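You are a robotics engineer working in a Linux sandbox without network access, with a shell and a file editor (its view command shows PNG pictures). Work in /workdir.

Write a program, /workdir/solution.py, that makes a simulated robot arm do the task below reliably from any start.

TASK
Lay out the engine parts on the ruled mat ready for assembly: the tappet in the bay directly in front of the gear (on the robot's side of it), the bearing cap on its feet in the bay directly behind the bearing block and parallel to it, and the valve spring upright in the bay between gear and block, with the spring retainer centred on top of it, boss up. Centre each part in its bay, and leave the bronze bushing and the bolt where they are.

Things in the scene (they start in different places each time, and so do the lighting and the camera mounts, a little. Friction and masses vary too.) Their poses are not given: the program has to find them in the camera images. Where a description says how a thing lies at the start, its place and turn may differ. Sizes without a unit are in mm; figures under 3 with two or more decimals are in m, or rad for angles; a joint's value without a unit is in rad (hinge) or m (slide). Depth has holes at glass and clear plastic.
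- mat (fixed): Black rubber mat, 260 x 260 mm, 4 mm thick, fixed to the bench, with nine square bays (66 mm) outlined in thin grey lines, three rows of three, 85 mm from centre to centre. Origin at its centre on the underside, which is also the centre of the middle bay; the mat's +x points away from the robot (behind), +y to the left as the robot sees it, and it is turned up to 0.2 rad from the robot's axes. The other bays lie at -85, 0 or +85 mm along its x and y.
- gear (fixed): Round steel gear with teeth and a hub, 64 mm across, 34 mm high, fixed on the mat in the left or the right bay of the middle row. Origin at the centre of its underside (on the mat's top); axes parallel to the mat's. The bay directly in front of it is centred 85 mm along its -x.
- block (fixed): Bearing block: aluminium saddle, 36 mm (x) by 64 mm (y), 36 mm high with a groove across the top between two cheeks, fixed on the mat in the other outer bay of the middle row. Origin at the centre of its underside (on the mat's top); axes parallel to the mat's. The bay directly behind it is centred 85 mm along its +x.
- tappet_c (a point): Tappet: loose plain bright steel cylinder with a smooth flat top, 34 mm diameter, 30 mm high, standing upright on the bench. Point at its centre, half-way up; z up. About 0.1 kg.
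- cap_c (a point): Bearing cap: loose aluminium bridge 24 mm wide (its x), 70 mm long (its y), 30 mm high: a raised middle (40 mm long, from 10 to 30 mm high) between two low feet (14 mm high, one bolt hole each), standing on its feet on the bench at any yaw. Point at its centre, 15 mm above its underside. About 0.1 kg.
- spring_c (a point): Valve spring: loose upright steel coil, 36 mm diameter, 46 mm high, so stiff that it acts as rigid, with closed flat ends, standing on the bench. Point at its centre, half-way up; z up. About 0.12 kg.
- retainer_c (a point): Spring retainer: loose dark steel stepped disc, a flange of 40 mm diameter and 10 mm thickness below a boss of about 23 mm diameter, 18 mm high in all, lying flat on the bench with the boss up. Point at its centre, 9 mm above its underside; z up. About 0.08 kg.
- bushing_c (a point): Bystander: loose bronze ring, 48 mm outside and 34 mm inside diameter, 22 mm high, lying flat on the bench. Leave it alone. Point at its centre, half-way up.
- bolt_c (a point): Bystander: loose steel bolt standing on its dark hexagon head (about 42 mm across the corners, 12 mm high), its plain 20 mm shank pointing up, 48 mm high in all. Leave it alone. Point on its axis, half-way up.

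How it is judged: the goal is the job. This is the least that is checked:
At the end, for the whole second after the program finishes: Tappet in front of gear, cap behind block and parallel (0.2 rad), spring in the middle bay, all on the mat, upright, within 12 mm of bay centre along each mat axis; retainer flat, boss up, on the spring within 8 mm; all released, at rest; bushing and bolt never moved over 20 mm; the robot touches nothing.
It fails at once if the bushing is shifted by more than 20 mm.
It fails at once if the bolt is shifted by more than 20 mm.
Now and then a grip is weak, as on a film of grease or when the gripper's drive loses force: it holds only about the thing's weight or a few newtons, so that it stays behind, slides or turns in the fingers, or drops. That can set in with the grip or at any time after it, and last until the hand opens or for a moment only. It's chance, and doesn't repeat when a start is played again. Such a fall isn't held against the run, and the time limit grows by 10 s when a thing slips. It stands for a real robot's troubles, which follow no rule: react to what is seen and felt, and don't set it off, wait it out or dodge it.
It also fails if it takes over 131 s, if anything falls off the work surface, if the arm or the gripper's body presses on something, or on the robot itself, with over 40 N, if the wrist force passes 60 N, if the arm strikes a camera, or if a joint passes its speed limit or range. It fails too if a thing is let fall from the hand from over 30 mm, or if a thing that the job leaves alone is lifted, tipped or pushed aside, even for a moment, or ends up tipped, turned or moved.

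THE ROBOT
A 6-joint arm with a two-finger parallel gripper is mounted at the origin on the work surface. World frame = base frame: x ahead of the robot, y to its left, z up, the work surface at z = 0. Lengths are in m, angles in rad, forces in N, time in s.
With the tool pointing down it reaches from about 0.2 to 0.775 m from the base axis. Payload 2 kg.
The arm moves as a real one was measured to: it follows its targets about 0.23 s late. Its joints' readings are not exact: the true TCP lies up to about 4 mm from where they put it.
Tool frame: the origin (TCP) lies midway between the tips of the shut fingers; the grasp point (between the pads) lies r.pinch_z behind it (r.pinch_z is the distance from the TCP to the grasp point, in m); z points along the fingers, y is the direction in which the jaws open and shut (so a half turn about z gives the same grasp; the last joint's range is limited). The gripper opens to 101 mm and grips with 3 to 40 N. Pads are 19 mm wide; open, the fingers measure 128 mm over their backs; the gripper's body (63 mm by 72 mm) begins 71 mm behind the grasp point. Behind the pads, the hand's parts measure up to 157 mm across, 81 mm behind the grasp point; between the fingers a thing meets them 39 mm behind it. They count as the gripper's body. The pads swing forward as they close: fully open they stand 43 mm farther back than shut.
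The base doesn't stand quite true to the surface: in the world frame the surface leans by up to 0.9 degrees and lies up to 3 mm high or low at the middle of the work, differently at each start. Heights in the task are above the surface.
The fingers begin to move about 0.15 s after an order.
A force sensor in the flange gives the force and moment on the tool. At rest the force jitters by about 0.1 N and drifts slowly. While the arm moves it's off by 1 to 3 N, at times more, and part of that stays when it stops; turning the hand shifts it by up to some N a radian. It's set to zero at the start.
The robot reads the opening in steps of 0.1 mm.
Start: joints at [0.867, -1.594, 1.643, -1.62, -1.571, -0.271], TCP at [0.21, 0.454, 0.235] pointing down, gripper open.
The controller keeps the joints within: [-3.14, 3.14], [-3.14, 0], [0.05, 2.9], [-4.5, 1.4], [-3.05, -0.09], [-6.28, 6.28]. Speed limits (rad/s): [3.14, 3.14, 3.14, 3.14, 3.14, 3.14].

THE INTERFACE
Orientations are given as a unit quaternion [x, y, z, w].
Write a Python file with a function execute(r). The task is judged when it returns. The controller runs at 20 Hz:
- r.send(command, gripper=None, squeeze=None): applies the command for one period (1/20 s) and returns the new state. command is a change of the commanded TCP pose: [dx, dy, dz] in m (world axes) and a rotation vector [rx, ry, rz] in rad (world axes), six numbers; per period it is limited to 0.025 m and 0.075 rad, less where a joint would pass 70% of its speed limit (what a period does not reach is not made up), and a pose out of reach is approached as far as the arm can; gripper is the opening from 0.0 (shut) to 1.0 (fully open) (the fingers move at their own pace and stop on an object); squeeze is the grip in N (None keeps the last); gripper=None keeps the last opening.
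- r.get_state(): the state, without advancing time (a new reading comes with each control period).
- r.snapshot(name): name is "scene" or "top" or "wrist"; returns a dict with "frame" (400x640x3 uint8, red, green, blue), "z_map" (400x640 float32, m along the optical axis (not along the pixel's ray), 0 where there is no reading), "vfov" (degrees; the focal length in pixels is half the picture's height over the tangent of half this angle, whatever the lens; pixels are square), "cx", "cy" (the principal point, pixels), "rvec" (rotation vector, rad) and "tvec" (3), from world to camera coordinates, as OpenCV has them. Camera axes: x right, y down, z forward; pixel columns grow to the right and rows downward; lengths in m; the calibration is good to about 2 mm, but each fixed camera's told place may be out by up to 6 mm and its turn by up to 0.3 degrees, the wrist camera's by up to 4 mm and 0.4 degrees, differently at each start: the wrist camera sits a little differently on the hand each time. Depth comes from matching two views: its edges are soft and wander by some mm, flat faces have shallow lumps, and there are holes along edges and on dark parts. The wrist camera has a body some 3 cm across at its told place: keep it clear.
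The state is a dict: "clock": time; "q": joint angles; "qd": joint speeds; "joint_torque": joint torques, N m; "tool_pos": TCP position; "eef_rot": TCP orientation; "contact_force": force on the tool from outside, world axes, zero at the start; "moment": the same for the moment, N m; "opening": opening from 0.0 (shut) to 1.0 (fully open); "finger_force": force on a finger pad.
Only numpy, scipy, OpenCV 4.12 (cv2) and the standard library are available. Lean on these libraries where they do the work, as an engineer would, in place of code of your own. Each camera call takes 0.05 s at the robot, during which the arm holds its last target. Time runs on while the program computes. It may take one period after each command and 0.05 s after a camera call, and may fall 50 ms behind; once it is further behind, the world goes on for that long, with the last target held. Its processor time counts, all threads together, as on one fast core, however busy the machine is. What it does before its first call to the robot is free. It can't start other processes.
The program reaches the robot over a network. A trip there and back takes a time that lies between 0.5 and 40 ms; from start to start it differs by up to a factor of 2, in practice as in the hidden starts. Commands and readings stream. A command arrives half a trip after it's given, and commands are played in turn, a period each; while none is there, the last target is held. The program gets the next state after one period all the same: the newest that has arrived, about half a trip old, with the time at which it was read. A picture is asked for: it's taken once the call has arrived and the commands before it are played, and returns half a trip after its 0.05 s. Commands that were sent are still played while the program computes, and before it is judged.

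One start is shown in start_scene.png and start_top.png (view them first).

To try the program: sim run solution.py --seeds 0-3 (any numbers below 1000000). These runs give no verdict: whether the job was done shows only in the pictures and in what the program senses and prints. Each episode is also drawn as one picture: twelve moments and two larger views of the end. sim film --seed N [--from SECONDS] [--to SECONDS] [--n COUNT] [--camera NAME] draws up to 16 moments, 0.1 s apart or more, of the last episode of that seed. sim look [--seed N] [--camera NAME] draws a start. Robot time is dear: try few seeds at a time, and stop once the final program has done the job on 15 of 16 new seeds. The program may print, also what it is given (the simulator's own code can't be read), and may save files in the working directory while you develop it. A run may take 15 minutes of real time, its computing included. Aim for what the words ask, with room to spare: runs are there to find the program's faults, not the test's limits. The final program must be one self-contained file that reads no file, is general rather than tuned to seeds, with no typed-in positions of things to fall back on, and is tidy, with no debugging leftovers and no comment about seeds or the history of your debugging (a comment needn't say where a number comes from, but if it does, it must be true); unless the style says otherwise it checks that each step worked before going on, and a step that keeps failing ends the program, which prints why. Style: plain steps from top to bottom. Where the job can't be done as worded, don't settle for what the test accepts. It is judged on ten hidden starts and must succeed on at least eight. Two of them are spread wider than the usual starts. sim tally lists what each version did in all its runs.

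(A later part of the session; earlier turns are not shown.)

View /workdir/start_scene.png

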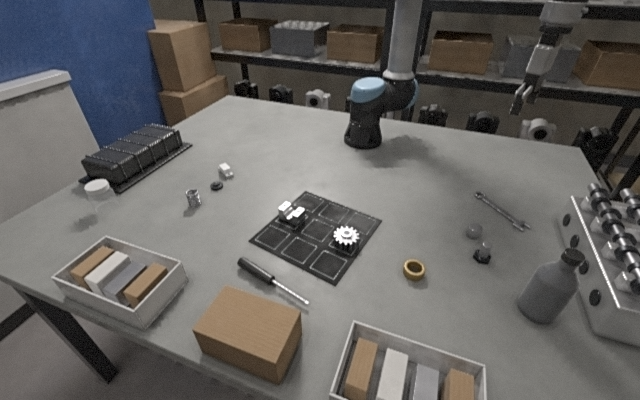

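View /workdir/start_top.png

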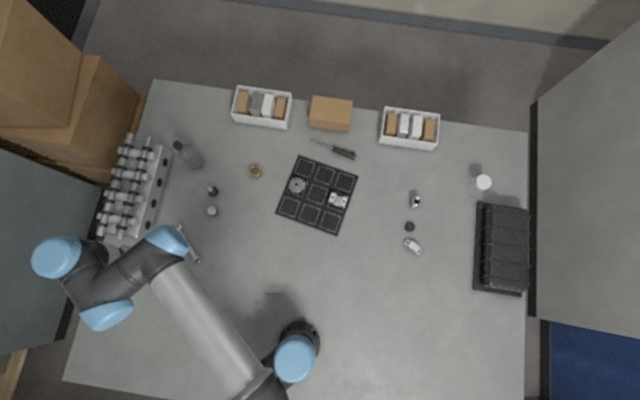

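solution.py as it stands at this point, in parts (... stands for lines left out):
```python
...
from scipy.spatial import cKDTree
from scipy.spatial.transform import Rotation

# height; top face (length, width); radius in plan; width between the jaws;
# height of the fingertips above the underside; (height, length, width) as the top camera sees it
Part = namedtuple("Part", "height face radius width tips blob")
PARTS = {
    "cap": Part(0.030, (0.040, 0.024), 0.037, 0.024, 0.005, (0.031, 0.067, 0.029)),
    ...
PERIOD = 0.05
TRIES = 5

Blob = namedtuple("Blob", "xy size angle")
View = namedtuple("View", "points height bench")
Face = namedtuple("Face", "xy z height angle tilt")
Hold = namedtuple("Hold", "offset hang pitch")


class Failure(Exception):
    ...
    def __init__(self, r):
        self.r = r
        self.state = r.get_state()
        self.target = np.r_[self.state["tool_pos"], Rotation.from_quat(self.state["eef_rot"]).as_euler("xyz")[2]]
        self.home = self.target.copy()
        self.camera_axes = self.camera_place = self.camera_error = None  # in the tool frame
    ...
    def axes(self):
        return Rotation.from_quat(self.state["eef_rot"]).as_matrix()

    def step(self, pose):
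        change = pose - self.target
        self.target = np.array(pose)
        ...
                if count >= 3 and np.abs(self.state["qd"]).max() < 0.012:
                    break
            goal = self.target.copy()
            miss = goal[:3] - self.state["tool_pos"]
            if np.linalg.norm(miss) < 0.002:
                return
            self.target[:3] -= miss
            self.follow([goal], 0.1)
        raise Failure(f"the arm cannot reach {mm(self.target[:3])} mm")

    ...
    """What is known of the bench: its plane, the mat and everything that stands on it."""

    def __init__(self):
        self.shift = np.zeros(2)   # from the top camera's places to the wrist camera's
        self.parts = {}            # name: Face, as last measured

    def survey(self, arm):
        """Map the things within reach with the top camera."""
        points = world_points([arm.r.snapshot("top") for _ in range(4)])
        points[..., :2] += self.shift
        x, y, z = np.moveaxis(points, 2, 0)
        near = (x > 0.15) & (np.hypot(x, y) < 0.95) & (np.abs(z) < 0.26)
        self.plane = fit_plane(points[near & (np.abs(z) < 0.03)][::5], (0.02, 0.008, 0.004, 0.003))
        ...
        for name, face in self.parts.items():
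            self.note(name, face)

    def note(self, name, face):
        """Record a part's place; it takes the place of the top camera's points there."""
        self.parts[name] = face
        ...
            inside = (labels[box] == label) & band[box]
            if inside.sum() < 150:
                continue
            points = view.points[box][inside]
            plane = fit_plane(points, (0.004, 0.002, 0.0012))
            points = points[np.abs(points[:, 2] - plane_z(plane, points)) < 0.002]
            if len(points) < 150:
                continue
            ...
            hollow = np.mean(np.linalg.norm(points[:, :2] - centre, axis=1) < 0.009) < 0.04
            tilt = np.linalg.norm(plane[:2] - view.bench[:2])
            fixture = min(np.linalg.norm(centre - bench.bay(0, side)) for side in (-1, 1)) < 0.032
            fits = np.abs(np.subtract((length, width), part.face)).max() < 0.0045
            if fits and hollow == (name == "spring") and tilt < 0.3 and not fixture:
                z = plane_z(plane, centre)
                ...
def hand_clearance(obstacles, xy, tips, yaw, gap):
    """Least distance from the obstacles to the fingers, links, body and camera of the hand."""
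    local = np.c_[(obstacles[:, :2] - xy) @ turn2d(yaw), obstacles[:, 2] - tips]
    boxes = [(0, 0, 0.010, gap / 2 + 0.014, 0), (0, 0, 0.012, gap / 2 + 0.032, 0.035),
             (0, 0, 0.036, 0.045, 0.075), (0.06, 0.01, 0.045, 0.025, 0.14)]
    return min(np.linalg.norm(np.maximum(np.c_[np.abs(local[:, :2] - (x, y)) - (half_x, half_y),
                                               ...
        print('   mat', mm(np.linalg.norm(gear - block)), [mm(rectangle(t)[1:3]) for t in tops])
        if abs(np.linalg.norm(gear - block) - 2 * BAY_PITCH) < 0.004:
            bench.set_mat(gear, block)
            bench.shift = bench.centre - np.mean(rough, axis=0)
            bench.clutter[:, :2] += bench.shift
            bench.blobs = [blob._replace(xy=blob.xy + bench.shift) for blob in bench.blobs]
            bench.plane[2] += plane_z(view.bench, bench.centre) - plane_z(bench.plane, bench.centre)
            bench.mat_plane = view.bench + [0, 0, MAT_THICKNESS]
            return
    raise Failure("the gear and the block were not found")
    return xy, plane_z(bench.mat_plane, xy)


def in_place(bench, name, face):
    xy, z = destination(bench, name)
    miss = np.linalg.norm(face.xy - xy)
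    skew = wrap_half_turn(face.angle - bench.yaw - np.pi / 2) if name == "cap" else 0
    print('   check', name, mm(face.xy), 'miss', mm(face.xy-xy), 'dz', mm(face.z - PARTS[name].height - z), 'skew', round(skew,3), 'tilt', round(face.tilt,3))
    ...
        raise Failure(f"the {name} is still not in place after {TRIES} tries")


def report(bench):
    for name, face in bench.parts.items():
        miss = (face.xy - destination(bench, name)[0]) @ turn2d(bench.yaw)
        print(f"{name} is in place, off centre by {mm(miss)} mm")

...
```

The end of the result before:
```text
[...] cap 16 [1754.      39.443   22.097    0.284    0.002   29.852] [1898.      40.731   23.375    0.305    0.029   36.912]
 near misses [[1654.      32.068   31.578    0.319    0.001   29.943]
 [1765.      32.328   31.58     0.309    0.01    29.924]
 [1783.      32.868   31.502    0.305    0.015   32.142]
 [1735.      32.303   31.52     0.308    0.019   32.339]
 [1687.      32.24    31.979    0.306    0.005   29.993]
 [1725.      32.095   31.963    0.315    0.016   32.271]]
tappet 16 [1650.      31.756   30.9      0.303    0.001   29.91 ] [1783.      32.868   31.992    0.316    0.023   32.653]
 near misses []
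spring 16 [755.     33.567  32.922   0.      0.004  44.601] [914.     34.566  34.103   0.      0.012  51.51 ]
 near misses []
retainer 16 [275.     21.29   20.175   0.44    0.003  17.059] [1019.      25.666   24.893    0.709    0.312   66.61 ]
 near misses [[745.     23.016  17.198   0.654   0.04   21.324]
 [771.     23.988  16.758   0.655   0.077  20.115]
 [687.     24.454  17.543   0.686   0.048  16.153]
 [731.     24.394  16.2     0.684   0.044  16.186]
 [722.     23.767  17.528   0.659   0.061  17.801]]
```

```bash
cd /workdir; python3 - <<'E'
import pickle,numpy as np
np.set_printoptions(precision=1,suppress=True,linewidth=150)
log,pics=pickle.load(open('d/r_73076.pkl','rb'))
for a,b in((55.8,57.5),(62.6,64.1)):
  for s in log[::2]:
    if a<s['clock']<b: print(round(s['clock'],2),s['tool_pos']*1000,round(s['opening']*101,1),round(s['finger_force'],1),s['contact_force'])
  print()
E
```

View /workdir/pics/film_22_9.png

```text
55.87 [480.8 449.4   3.9] 60.0 0.0 [ 1.8 -0.7  0.4]
55.97 [480.8 449.4   3.7] 60.0 0.0 [ 1.9 -0.7  0.6]
56.07 [480.8 449.4   3.6] 52.8 0.0 [ 2.2 -1.   0. ]
56.17 [480.8 449.4   3.5] 40.1 0.0 [ 1.9 -0.7  0.2]
56.27 [481.  449.5   3.8] 38.2 13.8 [ 1.7 -0.9  3.2]
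56.37 [480.9 449.5   3.7] 38.6 7.3 [ 1.5 -1.2 -0.4]
56.47 [480.8 449.4   3.5] 38.8 3.9 [ 2.  -0.7  0.6]
56.57 [480.7 449.4   3.7] 38.8 3.8 [ 2.1 -0.8 -0.1]
56.67 [480.7 449.4   5.2] 38.8 3.2 [ 1.9 -0.6 -0.5]
56.77 [480.7 449.4   8.5] 38.6 3.7 [ 1.8 -0.5  0.6]
56.87 [480.8 449.4  13.2] 32.1 0.0 [ 1.9 -1.3  0.1]
56.97 [480.9 449.5  17.2] 32.0 0.0 [ 2.4 -0.5 -0.3]
57.07 [480.9 449.5  19.8] 32.0 0.0 [ 2.3  0.  -0.9]
57.17 [480.8 449.4  21. ] 32.0 0.0 [ 1.9 -0.4 -0.3]
57.27 [480.8 449.4  21.5] 32.0 0.0 [ 2.1 -0.5 -0.4]

62.7 [480.7 445.2   3.5] 60.0 0.0 [ 1.9 -0.5  0.5]
62.8 [480.7 445.2   3.4] 52.8 0.0 [ 2.1 -0.8  0.4]
62.9 [480.7 445.2   3.4] 40.1 0.0 [ 1.9 -0.7  0.5]
63.0 [480.8 445.3   3.6] 38.2 13.8 [ 1.7 -0.7  3.4]
63.1 [480.8 445.3   3.6] 38.2 13.9 [ 1.8 -1.1  3.1]
63.2 [480.8 445.3   3.6] 38.2 13.8 [ 2.  -0.7  2.4]
63.3 [480.7 445.2   3.7] 38.0 14.2 [ 2.  -0.6 -0.5]
63.4 [480.5 445.1   5. ] 38.0 14.2 [ 1.8 -1.2 -0.2]
63.5 [480.5 445.1   8.3] 38.0 14.2 [ 2.5 -0.7 -0.4]
63.6 [480.6 445.2  13. ] 38.0 14.2 [ 2.6 -1.2 -1.4]
63.7 [480.7 445.2  17.1] 38.0 14.2 [ 1.5 -1.2 -1.3]
63.8 [480.7 445.2  19.6] 38.0 14.2 [ 1.9 -0.5 -1. ]
63.9 [480.6 445.2  20.8] 38.0 14.2 [ 2.  -0.7 -0.9]
64.08 [480.6 445.2  21.6] 38.0 14.2 [ 1.8 -0.8 -1. ]
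```

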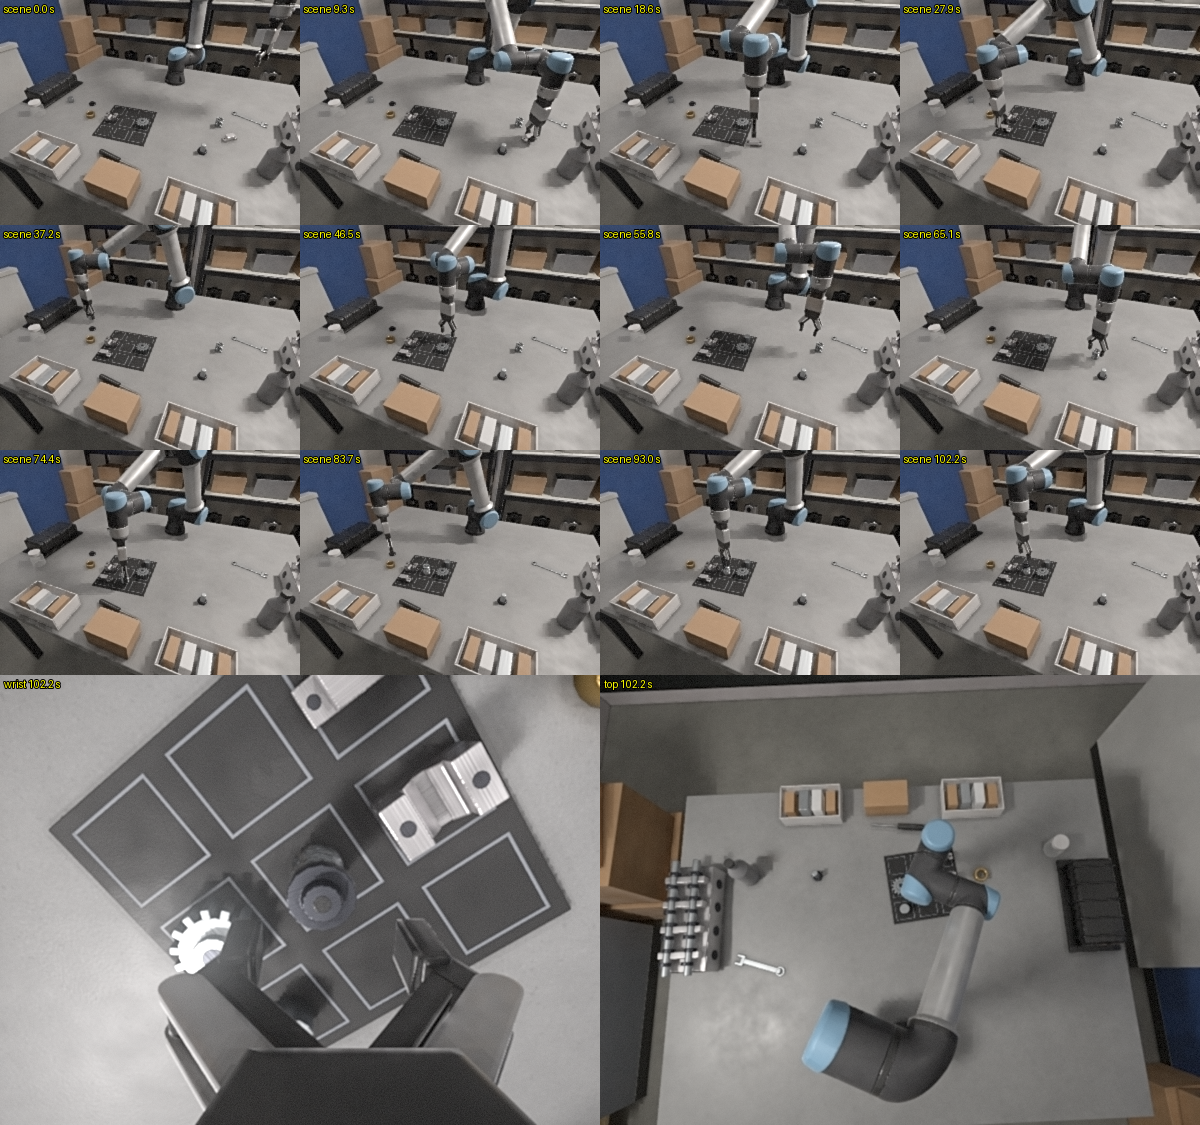

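```bash
cd /workdir; python3 - <<'E'
import re
s=open('solution.py').read()
def rep(a,b):
    global s
    assert s.count(a)==1,(s.count(a),a); s=s.replace(a,b)
s=''.join(l for l in s.splitlines(True) if not l.lstrip().startswith("print('   "))
rep('''            points = view.points[box][inside]
''','''            points = view.points[box][inside]
            points = points[points[:, 2] > np.percentile(points[:, 2], 90) - 0.005]
''')
rep("np.abs(np.subtract((length, width), part.face)).max() < 0.0045","np.abs(np.subtract((length, width), part.face) + EDGE_LOSS).max() < 0.004")
rep("\nSTROKE =","EDGE_LOSS = 0.0015    # soft depth edges make a face look this much smaller\n\nSTROKE =")
rep("self.shift = np.zeros(2)   #","self.shift = np.zeros(3)   #")
rep('''for _ in range(4)])
        points[..., :2] += self.shift
''','''for _ in range(4)]) + self.shift
''')
rep('''            bench.shift = bench.centre - np.mean(rough, axis=0)
            bench.clutter[:, :2] += bench.shift
            bench.blobs = [blob._replace(xy=blob.xy + bench.shift) for blob in bench.blobs]
            bench.plane[2] += plane_z(view.bench, bench.centre) - plane_z(bench.plane, bench.centre)
''','''            bench.align(bench.centre - np.mean(rough, axis=0), plane_z(view.bench - bench.plane, bench.centre))
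''')
rep('''    def note(self''','''    def align(self, xy, z):
        """Move the top camera's map by xy and z, to agree with the wrist camera."""
        self.shift = np.r_[xy, z]
        self.clutter[:, :2] += xy
        self.blobs = [blob._replace(xy=blob.xy + xy) for blob in self.blobs]
        self.plane[2] += z

    def note(self''')
rep('''        self.parts = {}            # name: Face, as last measured
''','''        self.parts = {}            # name: Face, as last measured
        self.plane = self.blobs = self.clutter = None
        self.centre = self.yaw = self.gear_side = self.mat_plane = None
''')
rep('''np.r_[self.state["tool_pos"], Rotation.from_quat(self.state["eef_rot"]).as_euler("xyz")[2]]''','self.pose')
rep('''    def step(self, pose):''','''    @property
    def pose(self):
        return np.r_[self.state["tool_pos"], np.arctan2(self.axes[1, 0], self.axes[0, 0])]

    def step(self, pose):''')
rep('''            miss = goal[:3] - self.state["tool_pos"]
            if np.linalg.norm(miss) < 0.002:
                return
            self.target[:3] -= miss
''','''            miss = goal - self.pose
            miss[3] = wrap_half_turn(miss[3])
            if np.linalg.norm(miss[:3]) < 0.002 and abs(miss[3]) < 0.02:
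                return
            self.target = goal - miss
''')
rep('''# height; top face (length, width); radius in plan; width between the jaws;
# height of the fingertips above the underside; (height, length, width) as the top camera sees it
''','''# height; top face (length, width); radius in plan; width between the jaws; height at which the
# fingertips grip, above the underside; (height, length, width) of its blob in the top camera's map
''')
rep('''Blob = namedtuple("Blob", "xy size angle")
View = namedtuple("View", "points height bench")
Face = namedtuple("Face", "xy z height angle tilt")
Hold = namedtuple("Hold", "offset hang pitch")
''','''Blob = namedtuple("Blob", "xy size angle")            # a thing in the top camera's map
View = namedtuple("View", "points height bench")      # a wrist picture: world points, their heights, the bench plane
Face = namedtuple("Face", "xy z height angle tilt")   # a part's top face
Hold = namedtuple("Hold", "offset hang pitch")        # how a part sits in the hand
''')
rep('''def in_place(bench, name, face):
''','''def in_place(bench, name, face):
    """Whether the part stands centred, level and (the cap) parallel at its destination."""
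''')
rep('''    boxes = [(0, 0''','''    # centre (x, y), half sizes (x, y) and height of the underside above the fingertips
    boxes = [(0, 0''')
rep('''def report(bench):
    for name, face in bench.parts.items():
        miss = (face.xy - destination''','''def report(bench):
    for name in PARTS:
        miss = (bench.parts[name].xy - destination''')
open('solution.py','w').write(s)
E
cat > inj2.txt <<'E'

_execute, _look_for, _report, _look = execute, look_for, report, look
calls = {}
def look_for(arm, bench, name, xy, yaw):
    calls[name] = calls.get(name, 0) + 1
    if name == 'tappet' and calls[name] == 2: return None
    return _look_for(arm, bench, name, xy, yaw)
ims = []
def look(arm, bench, *a):
    v = _look(arm, bench, *a); W.bench = bench
    if bench.mat_plane is not None:
        s = W.last; im = cv2.resize(s['frame'][..., ::-1], None, fx=1.5, fy=1.5)
        f = 200 / np.tan(np.radians(s['vfov']) / 2); Rm = Rotation.from_rotvec(s['rvec']).as_matrix()
        for i in (-1, 0, 1):
            for j in (-1, 0, 1):
                for c in ((1, 1), (1, -1), (-1, 1), (-1, -1)):
                    xy = bench.bay(i + c[0] * 33 / 85, j + c[1] * 33 / 85)
                    p = Rm @ (np.r_[xy, plane_z(v.bench, xy) + .004] + arm.axes @ arm.camera_error) + s['tvec']
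                    cv2.circle(im, (int((p[0] / p[2] * f + s['cx'] + .5) * 1.5), int((p[1] / p[2] * f + s['cy'] + .5) * 1.5)), 2, (0, 0, 255), -1)
        ims.append(im)
    return v
class W:
    done = False; g = 1; bench = None; t1 = None
    def __init__(s, r): s.r = r; s.d = np.random.default_rng().uniform(.015, .06)
    def get_state(s): return s.r.get_state()
    def send(s, c, gripper=None, squeeze=None):
        st = s.r.get_state()
        if gripper is not None: s.g = gripper; s.t1 = None
        elif round(s.g * 101) == 31 and not s.done and np.linalg.norm(st['tool_pos'][:2] - W.bench.centre) < s.d:
            s.done = True; gripper = .43; s.t1 = st['clock'] + .25; print('INJECT', st['clock'], mm(s.d), mm(st['tool_pos']))
        elif s.t1 and st['clock'] > s.t1: gripper = s.g; s.t1 = None
        return s.r.send(c, gripper=gripper, squeeze=squeeze)
    def snapshot(s, n):
        W.last = s.r.snapshot(n); return W.last
def execute(r):
    _execute(W(r))
    cv2.imwrite(f'd/end_{int(ims[0].sum()) % 1000}.png', np.vstack([np.hstack(ims[-4:-2]), np.hstack(ims[-2:])])); print('pic', int(ims[0].sum()) % 1000)
E
cat solution.py inj2.txt > inj.py; sim run inj.py --seeds 11-13
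```

```text
seed 11: ran (75.83 s, 0.27 s of it while the program computed)
  peaks (forces smoothed over 0.04 s; joint_speed as a share of its limit): {'wrist_N': 14.64, 'joint_speed': 0.39}
  printed:
    tappet: not where it was expected, mapping the bench again
    INJECT 58.0833 46.8 [489.   10.2  59.8]
    cap is in place, off centre by [ 0.1 -1. ] mm
    tappet is in place, off centre by [-0.7 -0.4] mm
    spring is in place, off centre by [0.8 0.1] mm
    retainer is in place, off centre by [ 0.8 -0.9] mm
    pic 837
seed 12: ran (67.12 s, 0.27 s of it while the program computed)
  peaks (forces smoothed over 0.04 s; joint_speed as a share of its limit): {'wrist_N': 16.93, 'joint_speed': 0.56}
  printed:
    tappet: not where it was expected, mapping the bench again
    INJECT 58.0583 18.9 [560.5  27.8  63.4]
    cap is in place, off centre by [0.3 0.3] mm
    tappet is in place, off centre by [-0.1  0.2] mm
    spring is in place, off centre by [-0.5  0.2] mm
    retainer is in place, off centre by [-2.5  0.1] mm
    pic 788
seed 13: ran (85.53 s, 0.07 s of it while the program computed)
  peaks (forces smoothed over 0.04 s; joint_speed as a share of its limit): {'wrist_N': 16.96, 'joint_speed': 0.53}
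  printed:
    tappet: slipped or bumped on the way, setting it down to grip it again
    tappet: not where it was expected, mapping the bench again
    INJECT 68.0833 41.1 [488.2 -13.   61.4]
    cap is in place, off centre by [ 1.3 -1.1] mm
    tappet is in place, off centre by [ 0.5 -0.6] mm
    spring is in place, off centre by [0.8 0. ] mm
    retainer is in place, off centre by [ 1.  -0.4] mm
    pic 884
seed 11 drawn, picture: /workdir/pics/film_25_11.png
seed 12 drawn, picture: /workdir/pics/film_25_12.png
seed 13 drawn, picture: /workdir/pics/film_25_13.png
3 run
```

View /workdir/d/end_884.png

```bash
cd /workdir; cat solution.py; python3 -m pyflakes solution.py 2>&1 | head; awk 'length>120' solution.py
```

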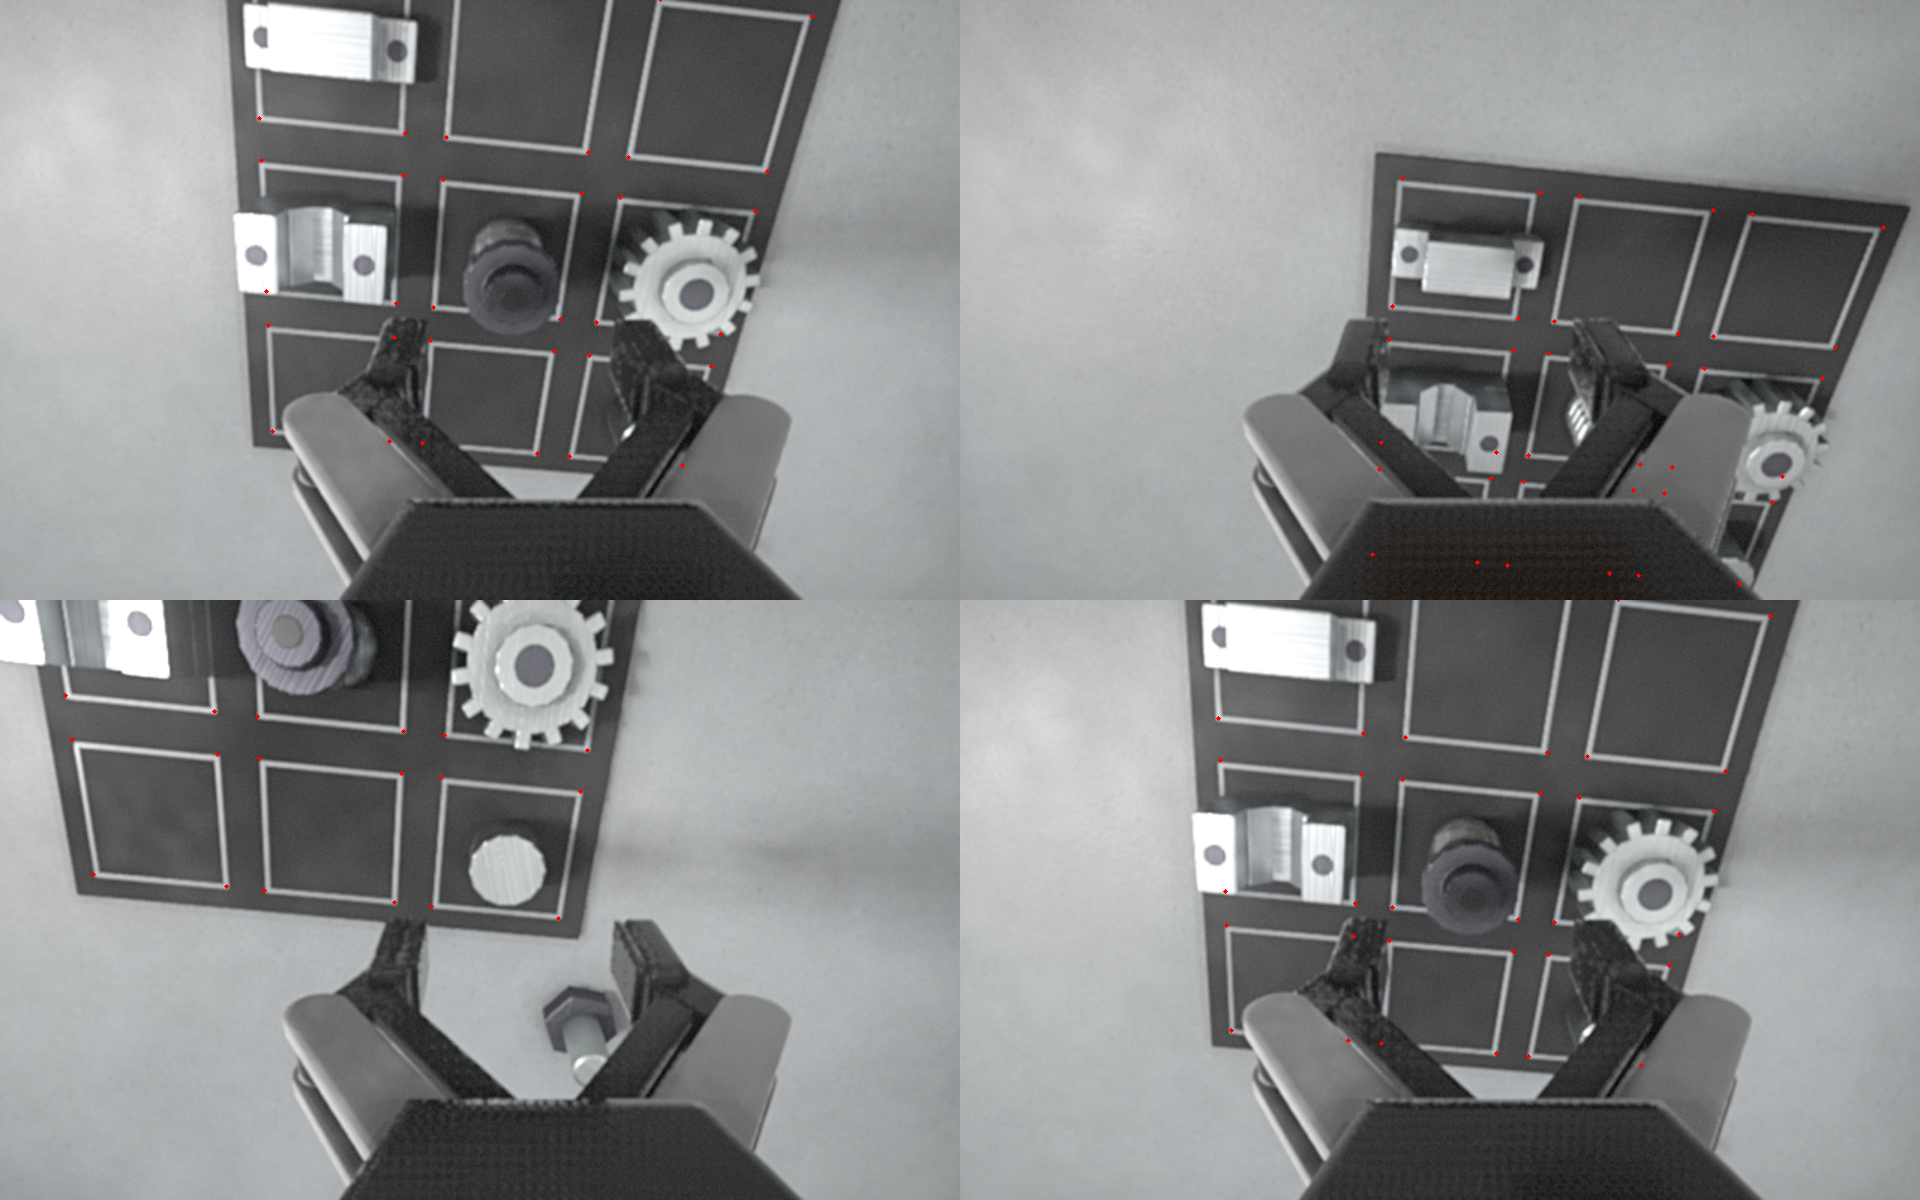

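```text
"""Lay out the tappet, bearing cap, valve spring and spring retainer on the ruled mat.

The top camera maps the bench; the wrist camera measures each part before it is gripped,
while it is held and after it is set down. Lengths are in m, angles in rad, forces in N.
"""
import itertools
from collections import namedtuple

import cv2
import numpy as np
from scipy import ndimage, sparse
from scipy.sparse.csgraph import dijkstra
from scipy.spatial import cKDTree
from scipy.spatial.transform import Rotation

# height; top face (length, width); radius in plan; width between the jaws; height at which the
# fingertips grip, above the underside; (height, length, width) of its blob in the top camera's map
Part = namedtuple("Part", "height face radius width tips blob")
PARTS = {
    "cap": Part(0.030, (0.040, 0.024), 0.037, 0.024, 0.005, (0.031, 0.067, 0.029)),
    "tappet": Part(0.030, (0.034, 0.034), 0.017, 0.034, 0.005, (0.031, 0.038, 0.033)),
    "spring": Part(0.046, (0.036, 0.036), 0.018, 0.036, 0.014, (0.039, 0.042, 0.034)),
    "retainer": Part(0.018, (0.023, 0.023), 0.020, 0.039, 0.0025, (0.019, 0.032, 0.029)),
}
GEAR_BLOB, BLOCK_BLOB = (0.038, 0.064, 0.061), (0.040, 0.070, 0.043)
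GEAR_HEIGHT, BLOCK_HEIGHT = 0.034, 0.036
MAT_THICKNESS, MAT_HALF, BAY_PITCH = 0.004, 0.130, 0.085
EDGE_LOSS = 0.0015    # soft depth edges make a face look this much smaller

STROKE = 0.101
FINGER_FLANK, FINGER_END = 0.0098, -0.0456  # the open fingers' visible flank (tool x) and end (tool z)
JAW_ROOM = 0.020      # the jaws open this much wider than the part
JAW_BITE = 0.008      # and are told to shut this much narrower
SQUEEZE = 15.0
HOVER = 0.095         # TCP height for travelling empty and for looking
LIFT = 0.013          # a carried part's underside stays this far above the mat and what it passes over
TALL = 0.075          # anything taller is given a wide berth and never passed over
FREE_SPEED, CARRY_SPEED = 0.45, 0.22
TURN_SPEED = 1.3
PERIOD = 0.05
TRIES = 5

Blob = namedtuple("Blob", "xy size angle")            # a thing in the top camera's map
View = namedtuple("View", "points height bench")      # a wrist picture: world points, their heights, the bench plane
Face = namedtuple("Face", "xy z height angle tilt")   # a part's top face
Hold = namedtuple("Hold", "offset hang pitch")        # how a part sits in the hand


class Failure(Exception):
    """A step that cannot be completed."""


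# ---------------------------------------------------------------- geometry

def mm(value):
    return np.round(np.asarray(value) * 1000, 1)


def turn2d(angle):
    return np.array([[np.cos(angle), -np.sin(angle)], [np.sin(angle), np.cos(angle)]])


def wrap_half_turn(angle):
    return (angle + np.pi / 2) % np.pi - np.pi / 2


def plane_z(plane, xy):
    return xy[..., 0] * plane[0] + xy[..., 1] * plane[1] + plane[2]


def fit_plane(points, bands):
    """Plane z = a x + b y + c through most of the points, trimmed to ever narrower bands."""
    keep = np.abs(points[:, 2] - np.median(points[:, 2])) < bands[0]
    plane = np.array([0, 0, np.median(points[:, 2])])
    for band in bands:
        if keep.sum() < 10:
            break
        rows = np.c_[points[keep, :2], np.ones(keep.sum())]
        plane = np.linalg.lstsq(rows, points[keep, 2], rcond=None)[0]
        keep = np.abs(points[:, 2] - plane_z(plane, points)) < band
    return plane


def rectangle(xy):
    """Centre, length, width and direction of the long side of the smallest rectangle around xy."""
    centre, (a, b), degrees = cv2.minAreaRect((xy * 1000).astype(np.float32))
    angle = np.radians(degrees) + (np.pi / 2 if b > a else 0)
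    return np.array(centre) / 1000, max(a, b) / 1000, min(a, b) / 1000, wrap_half_turn(angle)


def tip_setback(gap):
    """How far the fingertips stand behind the TCP at a jaw gap: they swing on 55 mm links."""
    link, shut = 0.055, 0.058
    return link * (np.cos(shut) - np.sqrt(1 - (np.sin(shut) + gap / 2 / link) ** 2))


# ---------------------------------------------------------------- arm

class Arm:
    """The downward-pointing hand, commanded as a pose (x, y, z, yaw)."""

    def __init__(self, r):
        self.r = r
        self.state = r.get_state()
        self.target = self.pose
        self.home = self.target.copy()
        self.camera_axes = self.camera_place = self.camera_error = None  # in the tool frame

    @property
    def gap(self):
        return self.state["opening"] * STROKE

    @property
    def axes(self):
        return Rotation.from_quat(self.state["eef_rot"]).as_matrix()

    @property
    def pose(self):
        return np.r_[self.state["tool_pos"], np.arctan2(self.axes[1, 0], self.axes[0, 0])]

    def step(self, pose):
        change = pose - self.target
        self.target = np.array(pose)
        self.state = self.r.send([*change[:3], 0, 0, change[3]])

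    def follow(self, poses, speed, stop=None):
        """Run smoothly along the poses. Returns False if stop() cut the move short."""
        poses = np.vstack([self.target, poses])
        legs = np.diff(poses, axis=0)
        times = np.maximum(np.linalg.norm(legs[:, :3], axis=1) / speed, np.abs(legs[:, 3]) / TURN_SPEED)
        times = np.r_[0, np.cumsum(times + 1e-9)]
        ramp = 8
        rate = np.convolve(np.ones(int(times[-1] / PERIOD) + 1), np.hanning(ramp + 2)[1:-1])
        for time in np.cumsum(rate) / rate.sum() * times[-1]:
            self.step(np.array([np.interp(time, times, column) for column in poses.T]))
            if stop and stop():
                return False
        return True

    def settle(self):
        """Wait for the arm to come to rest, and make up for what the controller left out."""
        for _ in range(3):
            for count in range(30):
                self.step(self.target)
                if count >= 3 and np.abs(self.state["qd"]).max() < 0.012:
                    break
            goal = self.target.copy()
            miss = goal - self.pose
            miss[3] = wrap_half_turn(miss[3])
            if np.linalg.norm(miss[:3]) < 0.002 and abs(miss[3]) < 0.02:
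                return
            self.target = goal - miss
            self.follow([goal], 0.1)
        raise Failure(f"the arm cannot reach {mm(self.target[:3])} mm")

    def move(self, xy, z, yaw, speed=FREE_SPEED, stop=None):
        return self.follow([[*xy, z, yaw]], speed, stop)

    def move_z(self, z, speed=FREE_SPEED, stop=None):
        return self.move(self.target[:2], z, self.target[3], speed, stop)

    def set_jaws(self, gap):
        self.state = self.r.send(np.zeros(6), gripper=gap / STROKE, squeeze=SQUEEZE)

    def wait_for_jaws(self):
        gaps = []
        while len(gaps) < 7 or (np.ptp(gaps[-3:]) > 0.00025 and len(gaps) < 40):
            self.step(self.target)
            gaps.append(self.gap)

    def force_guard(self, limit):
        """A test for whether the wrist force has changed by more than limit since now."""
        rest = self.state["contact_force"].copy()
        return lambda: np.linalg.norm(self.state["contact_force"] - rest) > limit

    def halt(self, rise=0.0):
        """Take the target back to where the lagging arm is."""
        goal = np.r_[self.state["tool_pos"] + [0, 0, rise], self.target[3]]
        for pose in np.linspace(self.target, goal, int(np.linalg.norm(goal - self.target) / 0.024) + 2)[1:]:
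            self.step(pose)


# ---------------------------------------------------------------- cameras

def camera_points(shots):
    """Camera-frame point of every pixel from the mean of the shots' depths; NaN where there is none."""
    shot = shots[-1]
    depths = np.array([s["z_map"] for s in shots])
    depth = depths.sum(0) / np.maximum((depths > 0).sum(0), 1).astype(np.float32)
    depth[depth == 0] = np.nan
    rows, columns = np.indices(depth.shape, dtype=np.float32)
    focal = float(depth.shape[0] / 2 / np.tan(np.radians(shot["vfov"]) / 2))
    return np.dstack([(columns - shot["cx"]) / focal * depth, (rows - shot["cy"]) / focal * depth, depth])


def world_points(shots):
    return (camera_points(shots) - shots[-1]["tvec"]) @ Rotation.from_rotvec(shots[-1]["rvec"]).as_matrix()


def calibrate_wrist_camera(arm):
    """Find the camera's true place on the hand from where it sees the open fingers."""
    shots = [arm.r.snapshot("wrist") for _ in range(3)]
    world_to_camera = Rotation.from_rotvec(shots[-1]["rvec"]).as_matrix()
    arm.camera_axes = world_to_camera @ arm.axes
    told = (-np.asarray(shots[-1]["tvec"]) @ world_to_camera - arm.state["tool_pos"]) @ arm.axes
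    points = camera_points(shots).reshape(-1, 3) @ arm.camera_axes + told
    x, y, z = points.T
    seen = []
    for side in (-1, 1):
        finger = points[(np.abs(side * y - 0.056) < 0.014) & (np.abs(z + 0.055) < 0.02) & (np.abs(x - 0.01) < 0.01)]
        if len(finger) < 200:
            raise Failure("the wrist camera does not see the open fingers")
        flank = np.percentile(finger[:, 0], 70)
        finger = finger[np.abs(finger[:, 0] - flank) < 0.002]
        end = np.percentile(finger[:, 2], 99.5)
        pad = finger[np.abs(finger[:, 2] - end + 0.011) < 0.008]
        seen.append([np.median(pad[:, 0]), np.mean(np.percentile(pad[:, 1], [5, 95])), end])
    arm.camera_error = np.mean(seen, axis=0) - [FINGER_FLANK, 0, FINGER_END]
    if np.linalg.norm(arm.camera_error) > 0.009:
        raise Failure(f"the wrist camera seems to be {mm(arm.camera_error)} mm out of place")
    arm.camera_place = told - arm.camera_error


class Bench:
    """What is known of the bench: its plane, the mat and everything that stands on it."""

    def __init__(self):
        self.shift = np.zeros(3)   # from the top camera's places to the wrist camera's
        self.parts = {}            # name: Face, as last measured
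        self.plane = self.blobs = self.clutter = None
        self.centre = self.yaw = self.gear_side = self.mat_plane = None

    def survey(self, arm):
        """Map the things within reach with the top camera."""
        points = world_points([arm.r.snapshot("top") for _ in range(4)]) + self.shift
        x, y, z = np.moveaxis(points, 2, 0)
        near = (x > 0.15) & (np.hypot(x, y) < 0.95) & (np.abs(z) < 0.26)
        self.plane = fit_plane(points[near & (np.abs(z) < 0.03)][::5], (0.02, 0.008, 0.004, 0.003))
        height = z - plane_z(self.plane, points)
        raised = near & (height > 0.0095)
        labels, _ = ndimage.label(ndimage.binary_closing(raised), np.ones((3, 3)))
        self.blobs, clutter = [], []
        for label, box in enumerate(ndimage.find_objects(labels), 1):
            inside = (labels[box] == label) & raised[box]
            if inside.sum() < 12:
                continue
            xy, h = points[box][inside][:, :2], height[box][inside]
            clutter.append(np.c_[xy, h])
            top = np.percentile(h, 95)
            centre, length, width, angle = rectangle(xy[h > 0.35 * top])
            if top < TALL and length < 0.15 and width > 0.012 and np.linalg.norm(centre) < 0.8:
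                self.blobs.append(Blob(centre, np.array([top, length, width]), angle))
        self.clutter = np.vstack(clutter)
        for name, face in self.parts.items():
            self.note(name, face)

    def align(self, xy, z):
        """Move the top camera's map by xy and z, to agree with the wrist camera."""
        self.shift = np.r_[xy, z]
        self.clutter[:, :2] += xy
        self.blobs = [blob._replace(xy=blob.xy + xy) for blob in self.blobs]
        self.plane[2] += z

    def note(self, name, face):
        """Record a part's place; it takes the place of the top camera's points there."""
        self.parts[name] = face
        self.clutter = self.clutter[cKDTree(outline(name, face)[:, :2]).query(self.clutter[:, :2])[0] > 0.016]

    def obstacles(self, *but):
        """Points (x, y, height) of everything on the bench but the named parts."""
        return np.vstack([self.clutter] + [outline(n, f) for n, f in self.parts.items() if n not in but])

    def set_mat(self, gear, block):
        self.centre = (gear + block) / 2
        self.gear_side = np.sign(gear[1] - block[1])
        left = (gear - block) * self.gear_side
        self.yaw = np.arctan2(-left[0], left[1])

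    def on_mat(self, xy):
        return np.abs((xy - self.centre) @ turn2d(self.yaw)).max(-1) < MAT_HALF

    def bay(self, row, column):
        return self.centre + turn2d(self.yaw) @ [row * BAY_PITCH, column * BAY_PITCH]


def outline(name, face):
    """Points (x, y, height) that cover a part in plan."""
    part = PARTS[name]
    grid = np.mgrid[-0.036:0.037:0.004, -0.02:0.021:0.004].reshape(2, -1).T
    grid = grid[(np.linalg.norm(grid, axis=1) < part.radius + 0.002) & (np.abs(grid[:, 1]) < part.width / 2 + 0.002)]
    return np.c_[face.xy + grid @ turn2d(face.angle).T, np.full(len(grid), face.height)]


def look(arm, bench, xy, yaw, height=HOVER):
    """Go over xy and take a wrist picture, with heights above the bench as that picture has it."""
    xy = xy * min(1, 0.72 / np.linalg.norm(xy))
    z = plane_z(bench.plane, xy) + height
    if arm.target[2] < z - 0.02:
        arm.move_z(z)
    arm.move(xy, z, yaw)
    arm.settle()
    points = world_points([arm.r.snapshot("wrist") for _ in range(2)]) - arm.axes @ arm.camera_error
    floor = points[::5, ::5].reshape(-1, 3).copy()
    floor = floor[np.abs(floor[:, 2] - plane_z(bench.plane, floor)) < 0.018]
    floor[:, 2] -= MAT_THICKNESS * bench.on_mat(floor[:, :2])
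    plane = fit_plane(floor, (0.006, 0.003, 0.0015, 0.001))
    return View(points, points[..., 2] - plane_z(plane, points), plane)


def find_faces(view, name, bench):
    """Every top face in the view that fits the named part standing upright."""
    part = PARTS[name]
    faces = []
    for support in (0, PARTS["spring"].height)[:2 if name == "retainer" else 1]:
        low = part.height + support - 0.003
        band = (view.height > low) & (view.height < low + MAT_THICKNESS + 0.007)
        closed = cv2.morphologyEx(band.astype(np.uint8), cv2.MORPH_CLOSE, np.ones((3, 3)))
        labels, _ = ndimage.label(closed)
        for label, box in enumerate(ndimage.find_objects(labels), 1):
            inside = (labels[box] == label) & band[box]
            if inside.sum() < 150:
                continue
            points = view.points[box][inside]
            points = points[points[:, 2] > np.percentile(points[:, 2], 90) - 0.005]
            plane = fit_plane(points, (0.004, 0.002, 0.0012))
            points = points[np.abs(points[:, 2] - plane_z(plane, points)) < 0.002]
            if len(points) < 150:
                continue
            centre, length, width, angle = rectangle(points[:, :2])
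            if name != "cap":
                (x, y), _ = cv2.minEnclosingCircle((points[:, :2] * 1000).astype(np.float32))
                centre = np.array([x, y]) / 1000
            hollow = np.mean(np.linalg.norm(points[:, :2] - centre, axis=1) < 0.009) < 0.04
            tilt = np.linalg.norm(plane[:2] - view.bench[:2])
            fixture = min(np.linalg.norm(centre - bench.bay(0, side)) for side in (-1, 1)) < 0.032
            fits = np.abs(np.subtract((length, width), part.face) + EDGE_LOSS).max() < 0.004
            if fits and hollow == (name == "spring") and tilt < 0.3 and not fixture:
                z = plane_z(plane, centre)
                faces.append(Face(centre, z, z - plane_z(view.bench, centre), angle, tilt))
    return faces


def jaws_empty(arm, name):
    return arm.gap < PARTS[name].width - JAW_BITE / 2


def part_in_hand(arm, name):
    """The held part's offset along tool x, its lowest point's depth below the TCP and its pitch, or None."""
    part = PARTS[name]
    points = camera_points([arm.r.snapshot("wrist")])[80:340, 280:410].reshape(-1, 3)
    points = points @ arm.camera_axes + arm.camera_place
    x, y, z = points.T
    tips = -tip_setback(part.width)
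    points = points[(np.abs(y) < 0.005) & (np.abs(x) < 0.035) & (z < tips + 0.002) & (z > tips - 0.045)]
    if jaws_empty(arm, name) or len(points) < 80:
        return None
    points = points[points[:, 2] < np.percentile(points[:, 2], 3) + 0.004]
    plane = fit_plane(points, (0.004, 0.002, 0.0012))
    pitch = np.arctan(plane[0])
    ends = np.percentile(points[:, 0], [1, 99])
    top = np.min(ends * plane[0] + plane[2])
    hang = top + part.height * np.cos(pitch) + (part.face[0] / 2 + part.radius) * abs(np.sin(pitch))
    return Hold(ends.mean(), hang, pitch)


def has_slipped(arm, name, first):
    """Whether the part has left the hand, or slid or turned in it, since the first hold."""
    now = part_in_hand(arm, name)
    return now is None or now.hang - first.hang > 0.004 or abs(now.pitch - first.pitch) > 0.15


# ---------------------------------------------------------------- planning

def hand_clearance(obstacles, xy, tips, yaw, gap):
    """Least distance from the obstacles to the fingers, links, body and camera of the hand."""
    local = np.c_[(obstacles[:, :2] - xy) @ turn2d(yaw), obstacles[:, 2] - tips]
    # centre (x, y), half sizes (x, y) and height of the underside above the fingertips
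    boxes = [(0, 0, 0.010, gap / 2 + 0.014, 0), (0, 0, 0.012, gap / 2 + 0.032, 0.035),
             (0, 0, 0.036, 0.045, 0.075), (0.06, 0.01, 0.045, 0.025, 0.14)]
    return min(np.linalg.norm(np.maximum(np.c_[np.abs(local[:, :2] - (x, y)) - (half_x, half_y),
                                               bottom - local[:, 2]], 0), axis=1).min(initial=1)
               for x, y, half_x, half_y, bottom in boxes)


def choose_yaw(obstacles, xy, tips, gap, yaws, near):
    """The yaw that leaves the hand the most room; of those with plenty, the one closest to near."""
    obstacles = obstacles[np.linalg.norm(obstacles[:, :2] - xy, axis=1) < 0.15]
    yaws = np.asarray(yaws)
    room = np.array([hand_clearance(obstacles, xy, tips, yaw, gap) for yaw in yaws])
    best = np.argmax(np.minimum(room, 0.03) - 0.002 * np.abs(yaws - near) - 0.002 * np.abs(yaws))
    return yaws[best]


def plan_route(obstacles, start, goal):
    """A smooth way in plan that keeps away from the obstacles."""
    cell = 0.01
    grid = np.mgrid[0.2:0.8:cell, -0.65:0.65:cell]
    nodes = grid.reshape(2, -1).T
    tall = obstacles[obstacles[:, 2] > TALL]
    room = np.minimum(cKDTree(obstacles[:, :2]).query(nodes, distance_upper_bound=0.09)[0],
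                      cKDTree(tall[::3, :2]).query(nodes, distance_upper_bound=0.15)[0] - 0.06)
    reach = np.linalg.norm(nodes, axis=1)
    cost = 1 + 300 * np.clip(1 - room / 0.09, 0, 1) ** 4 + 50 * ((reach > 0.75) | (reach < 0.28))
    index = np.arange(len(nodes)).reshape(grid.shape[1:])
    pairs = [(index[1:], index[:-1]), (index[:, 1:], index[:, :-1]),
             (index[1:, 1:], index[:-1, :-1]), (index[1:, :-1], index[:-1, 1:])]
    a, b = (np.concatenate([pair[end].ravel() for pair in pairs]) for end in (0, 1))
    weights = np.linalg.norm(nodes[a] - nodes[b], axis=1) * (cost[a] + cost[b])
    first, node = (np.argmin(np.linalg.norm(nodes - xy, axis=1)) for xy in (start, goal))
    graph = sparse.csr_matrix((weights, (a, b)), shape=(len(nodes),) * 2)
    _, before = dijkstra(graph, directed=False, indices=first, return_predecessors=True)
    route = []
    while before[node] >= 0 and before[node] != first:
        node = before[node]
        route.append(nodes[node])
    route = np.array([start, *route[::-1], goal])
    return np.vstack([start, ndimage.gaussian_filter1d(route, 1.5, axis=0, mode="nearest")[1:-1], goal])


def route_heights(obstacles, route, radius):
    """Height of what must be cleared along the route: the mat, or anything that comes within radius."""
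    low = obstacles[obstacles[:, 2] < TALL]
    near = cKDTree(low[:, :2]).query_ball_point(route, radius)
    heights = [low[rows, 2].max(initial=MAT_THICKNESS) for rows in near]
    return ndimage.maximum_filter1d(heights, 5, mode="nearest")


# ---------------------------------------------------------------- steps

ALL_YAWS = np.radians(np.arange(-180, 181, 15))


def cap_yaws(angle):
    """Yaws that put the jaws across a cap whose long side lies at angle."""
    angle = wrap_half_turn(angle)
    return [angle, angle - np.copysign(np.pi, angle)]


def measure_mat(arm, bench):
    """Find the gear and the block: the middle bay lies half-way between them."""
    pairs = [(np.linalg.norm(gear.size - GEAR_BLOB) + np.linalg.norm(block.size - BLOCK_BLOB)
              + abs(np.linalg.norm(gear.xy - block.xy) - 2 * BAY_PITCH), gear.xy, block.xy)
             for gear in bench.blobs for block in bench.blobs if abs(gear.xy[1] - block.xy[1]) > 0.13]
    for _, *rough in sorted(pairs, key=lambda pair: pair[0])[:3]:
        bench.set_mat(*rough)
        view = look(arm, bench, bench.bay(-0.3, 0), bench.yaw, 0.12)
        tops = [view.points[(np.abs(view.height - MAT_THICKNESS - height) < 0.002)
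                            & (np.linalg.norm(view.points[..., :2] - xy, axis=2) < 0.048)][:, :2]
                for xy, height in zip(rough, (GEAR_HEIGHT, BLOCK_HEIGHT))]
        if min(map(len, tops)) < 200:
            continue
        gear, block = (rectangle(top)[0] for top in tops)
        if abs(np.linalg.norm(gear - block) - 2 * BAY_PITCH) < 0.004:
            bench.set_mat(gear, block)
            bench.align(bench.centre - np.mean(rough, axis=0), plane_z(view.bench - bench.plane, bench.centre))
            bench.mat_plane = view.bench + [0, 0, MAT_THICKNESS]
            return
    raise Failure("the gear and the block were not found")


def look_for(arm, bench, name, xy, yaw):
    """The named part as seen from over xy (and then from over the part itself), or None."""
    for _ in range(2):
        faces = find_faces(look(arm, bench, xy, yaw), name, bench)
        if not faces:
            return None
        face = min(faces, key=lambda f: np.linalg.norm(f.xy - xy))
        if np.linalg.norm(face.xy - xy) < 0.03:
            break
        xy = face.xy
    bench.note(name, face)
    return face


def search(arm, bench, name, count):
    """Look at up to count of the top camera's blobs, the likeliest first. Returns the part or None."""
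    part = PARTS[name]
    taken = [face.xy for face in bench.parts.values()] + [bench.bay(0, -1), bench.bay(0, 1)]
    blobs = [blob for blob in bench.blobs if min(np.linalg.norm(blob.xy - xy) for xy in taken) > 0.025]
    for blob in sorted(blobs, key=lambda b: np.linalg.norm((b.size - part.blob) * (2, 1, 1)))[:count]:
        others = bench.obstacles()
        others = others[np.linalg.norm(others[:, :2] - blob.xy, axis=1) > blob.size[1] / 2 + 0.01]
        yaws = cap_yaws(blob.angle) if name == "cap" else ALL_YAWS
        yaw = choose_yaw(others, blob.xy, part.tips, part.width + JAW_ROOM, yaws, arm.target[3])
        face = look_for(arm, bench, name, blob.xy, yaw)
        if face:
            bench.blobs = [b for b in bench.blobs if np.linalg.norm(b.xy - face.xy) > 0.025]
            return face
    return None


def find(arm, bench, name, xy=None):
    """Find the part: at xy, or where it was last seen, or on the map; failing that, on a fresh map."""
    last = bench.parts.pop(name, None)
    if last:
        face = look_for(arm, bench, name, last.xy if xy is None else xy, arm.target[3])
    else:
        face = search(arm, bench, name, 3)
    if not face:
        print(f"{name}: not where it was expected, mapping the bench again")
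        arm.move(arm.home[:2], *arm.home[2:])
        arm.settle()
        bench.survey(arm)
        face = search(arm, bench, name, 7)
    if not face:
        raise Failure(f"the {name} was not found standing upright")
    return face


def destination(bench, name):
    """Where the part belongs: its place in plan and the z of what it is to stand on."""
    if name == "retainer":
        return bench.parts["spring"].xy, bench.parts["spring"].z
    row, column = {"cap": (1, -bench.gear_side), "tappet": (-1, bench.gear_side), "spring": (0, 0)}[name]
    xy = bench.bay(row, column)
    return xy, plane_z(bench.mat_plane, xy)


def in_place(bench, name, face):
    """Whether the part stands centred, level and (the cap) parallel at its destination."""
    xy, z = destination(bench, name)
    miss = np.linalg.norm(face.xy - xy)
    skew = wrap_half_turn(face.angle - bench.yaw - np.pi / 2) if name == "cap" else 0
    return (miss < (0.0035 if name == "retainer" else 0.005) and abs(skew) < 0.08 and face.tilt < 0.1
            and abs(face.z - PARTS[name].height - z) < 0.004)


def grip(arm, bench, name, face):
    """Go down around the part and close on it. Returns how it is held, or None."""
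    part = PARTS[name]
    gap = part.width + JAW_ROOM
    yaws = cap_yaws(face.angle) if name == "cap" else [*ALL_YAWS, arm.target[3]]
    yaw = choose_yaw(bench.obstacles(name), face.xy, face.height - part.height + part.tips, gap, yaws, arm.target[3])
    arm.set_jaws(gap)
    arm.move(face.xy, arm.target[2], yaw)
    arm.move_z(face.z + 0.008 - tip_setback(gap), 0.2)
    arm.settle()
    z = face.z - part.height + part.tips - tip_setback(part.width) + face.tilt * part.radius
    if not arm.move_z(z, 0.05, arm.force_guard(8)):
        arm.halt(0.005)
        return None
    arm.settle()
    arm.set_jaws(part.width - JAW_BITE)
    arm.wait_for_jaws()
    return part_in_hand(arm, name) if arm.gap < part.width + 0.005 else None


def carry(arm, bench, name, hold):
    """Take the part to just above its destination. Returns False, having stopped, if it slips or bumps."""
    part = PARTS[name]
    xy, z = destination(bench, name)
    obstacles = bench.obstacles(name)
    yaws = cap_yaws(bench.yaw + np.pi / 2) if name == "cap" else [*ALL_YAWS, arm.target[3]]
    tips = z - plane_z(bench.plane, xy) + part.tips
    yaw = choose_yaw(obstacles, xy, tips, part.width + JAW_ROOM, yaws, arm.target[3])
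    route = plan_route(obstacles, arm.target[:2], xy)
    radius = max(part.radius, part.width / 2 + 0.014) + 0.011
    levels = plane_z(bench.plane, route) + route_heights(obstacles, route, radius) + LIFT + hold.hang
    levels[-1] = max(levels[-1], z + LIFT + hold.hang)
    along = np.r_[0, np.cumsum(np.linalg.norm(np.diff(route, axis=0), axis=1) + 1e-9)]
    turns = np.interp(along, along[[0, -1]], [arm.target[3], yaw])

    arm.move_z(levels[0], 0.08)
    arm.settle()
    if has_slipped(arm, name, hold):
        return False

    bumped = arm.force_guard(15)
    periods = itertools.count(1)

    def trouble():
        watch = next(periods) % 7 == 0 and np.linalg.norm(arm.state["tool_pos"][:2] - xy) > 0.07
        return jaws_empty(arm, name) or bumped() or (watch and has_slipped(arm, name, hold))

    arrived = arm.follow(np.c_[route, levels, turns], CARRY_SPEED, trouble)
    if not arrived:
        arm.halt()
    arm.settle()
    return arrived


def set_down(arm, name, xy, z):
    """Lower the part, if it is still held, onto the surface at z until the wrist feels it."""
    hold = part_in_hand(arm, name)
    if not hold:
        return
    arm.move(xy - turn2d(arm.target[3]) @ [hold.offset, 0], arm.target[2], arm.target[3], 0.05)
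    pressed = arm.force_guard(6)
    if not arm.move_z(min(z + hold.hang + 0.003, arm.target[2]), 0.03, lambda: pressed() or jaws_empty(arm, name)):
        arm.halt(0.002)
        return
    arm.settle()
    rest = arm.state["contact_force"][2]
    while (arm.state["contact_force"][2] - rest < 3 and arm.target[2] > z + hold.hang - 0.005
           and not jaws_empty(arm, name)):
        arm.step(arm.target - [0, 0, 0.005 * PERIOD, 0])
    arm.halt()


def release(arm, name):
    arm.set_jaws(PARTS[name].width + JAW_ROOM)
    arm.wait_for_jaws()
    arm.move_z(arm.target[2] + 0.04, 0.15)


def lay_out(arm, bench, name):
    """Bring one part to its place, and try again until it is seen to be there."""
    face = find(arm, bench, name)
    for _ in range(TRIES):
        if in_place(bench, name, face):
            return
        hold = grip(arm, bench, name, face)
        if not hold:
            print(f"{name}: the grip missed")
        elif carry(arm, bench, name, hold):
            set_down(arm, name, *destination(bench, name))
        else:
            print(f"{name}: slipped or bumped on the way, setting it down to grip it again")
            here = arm.target[:2]
            set_down(arm, name, here, plane_z(bench.plane, here) + MAT_THICKNESS * bench.on_mat(here))
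        release(arm, name)
        here = arm.target[:2]
        face = find(arm, bench, name, here)
        if name == "retainer" and face.height < PARTS["spring"].height and np.linalg.norm(here - bench.centre) < 0.07:
            print("retainer: fell close to the spring, checking the spring")
            lay_out(arm, bench, "spring")
            face = find(arm, bench, name)
    if not in_place(bench, name, face):
        raise Failure(f"the {name} is still not in place after {TRIES} tries")


def report(bench):
    for name in PARTS:
        miss = (bench.parts[name].xy - destination(bench, name)[0]) @ turn2d(bench.yaw)
        print(f"{name} is in place, off centre by {mm(miss)} mm")


def execute(r):
    arm, bench = Arm(r), Bench()
    try:
        # 1. Calibrate the wrist camera, map the bench and measure the mat.
        calibrate_wrist_camera(arm)
        bench.survey(arm)
        arm.set_jaws(0.055)
        measure_mat(arm, bench)

        # 2. Lay out the parts, the stack last.
        lay_out(arm, bench, "cap")
        lay_out(arm, bench, "tappet")
        lay_out(arm, bench, "spring")
        lay_out(arm, bench, "retainer")

        # 3. Look over the work and put right what has moved; the retainer's height vouches for the spring.
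        lay_out(arm, bench, "cap")
        lay_out(arm, bench, "tappet")
        lay_out(arm, bench, "retainer")
        report(bench)
    except Failure as failure:
        print(f"stopped: {failure}")
```

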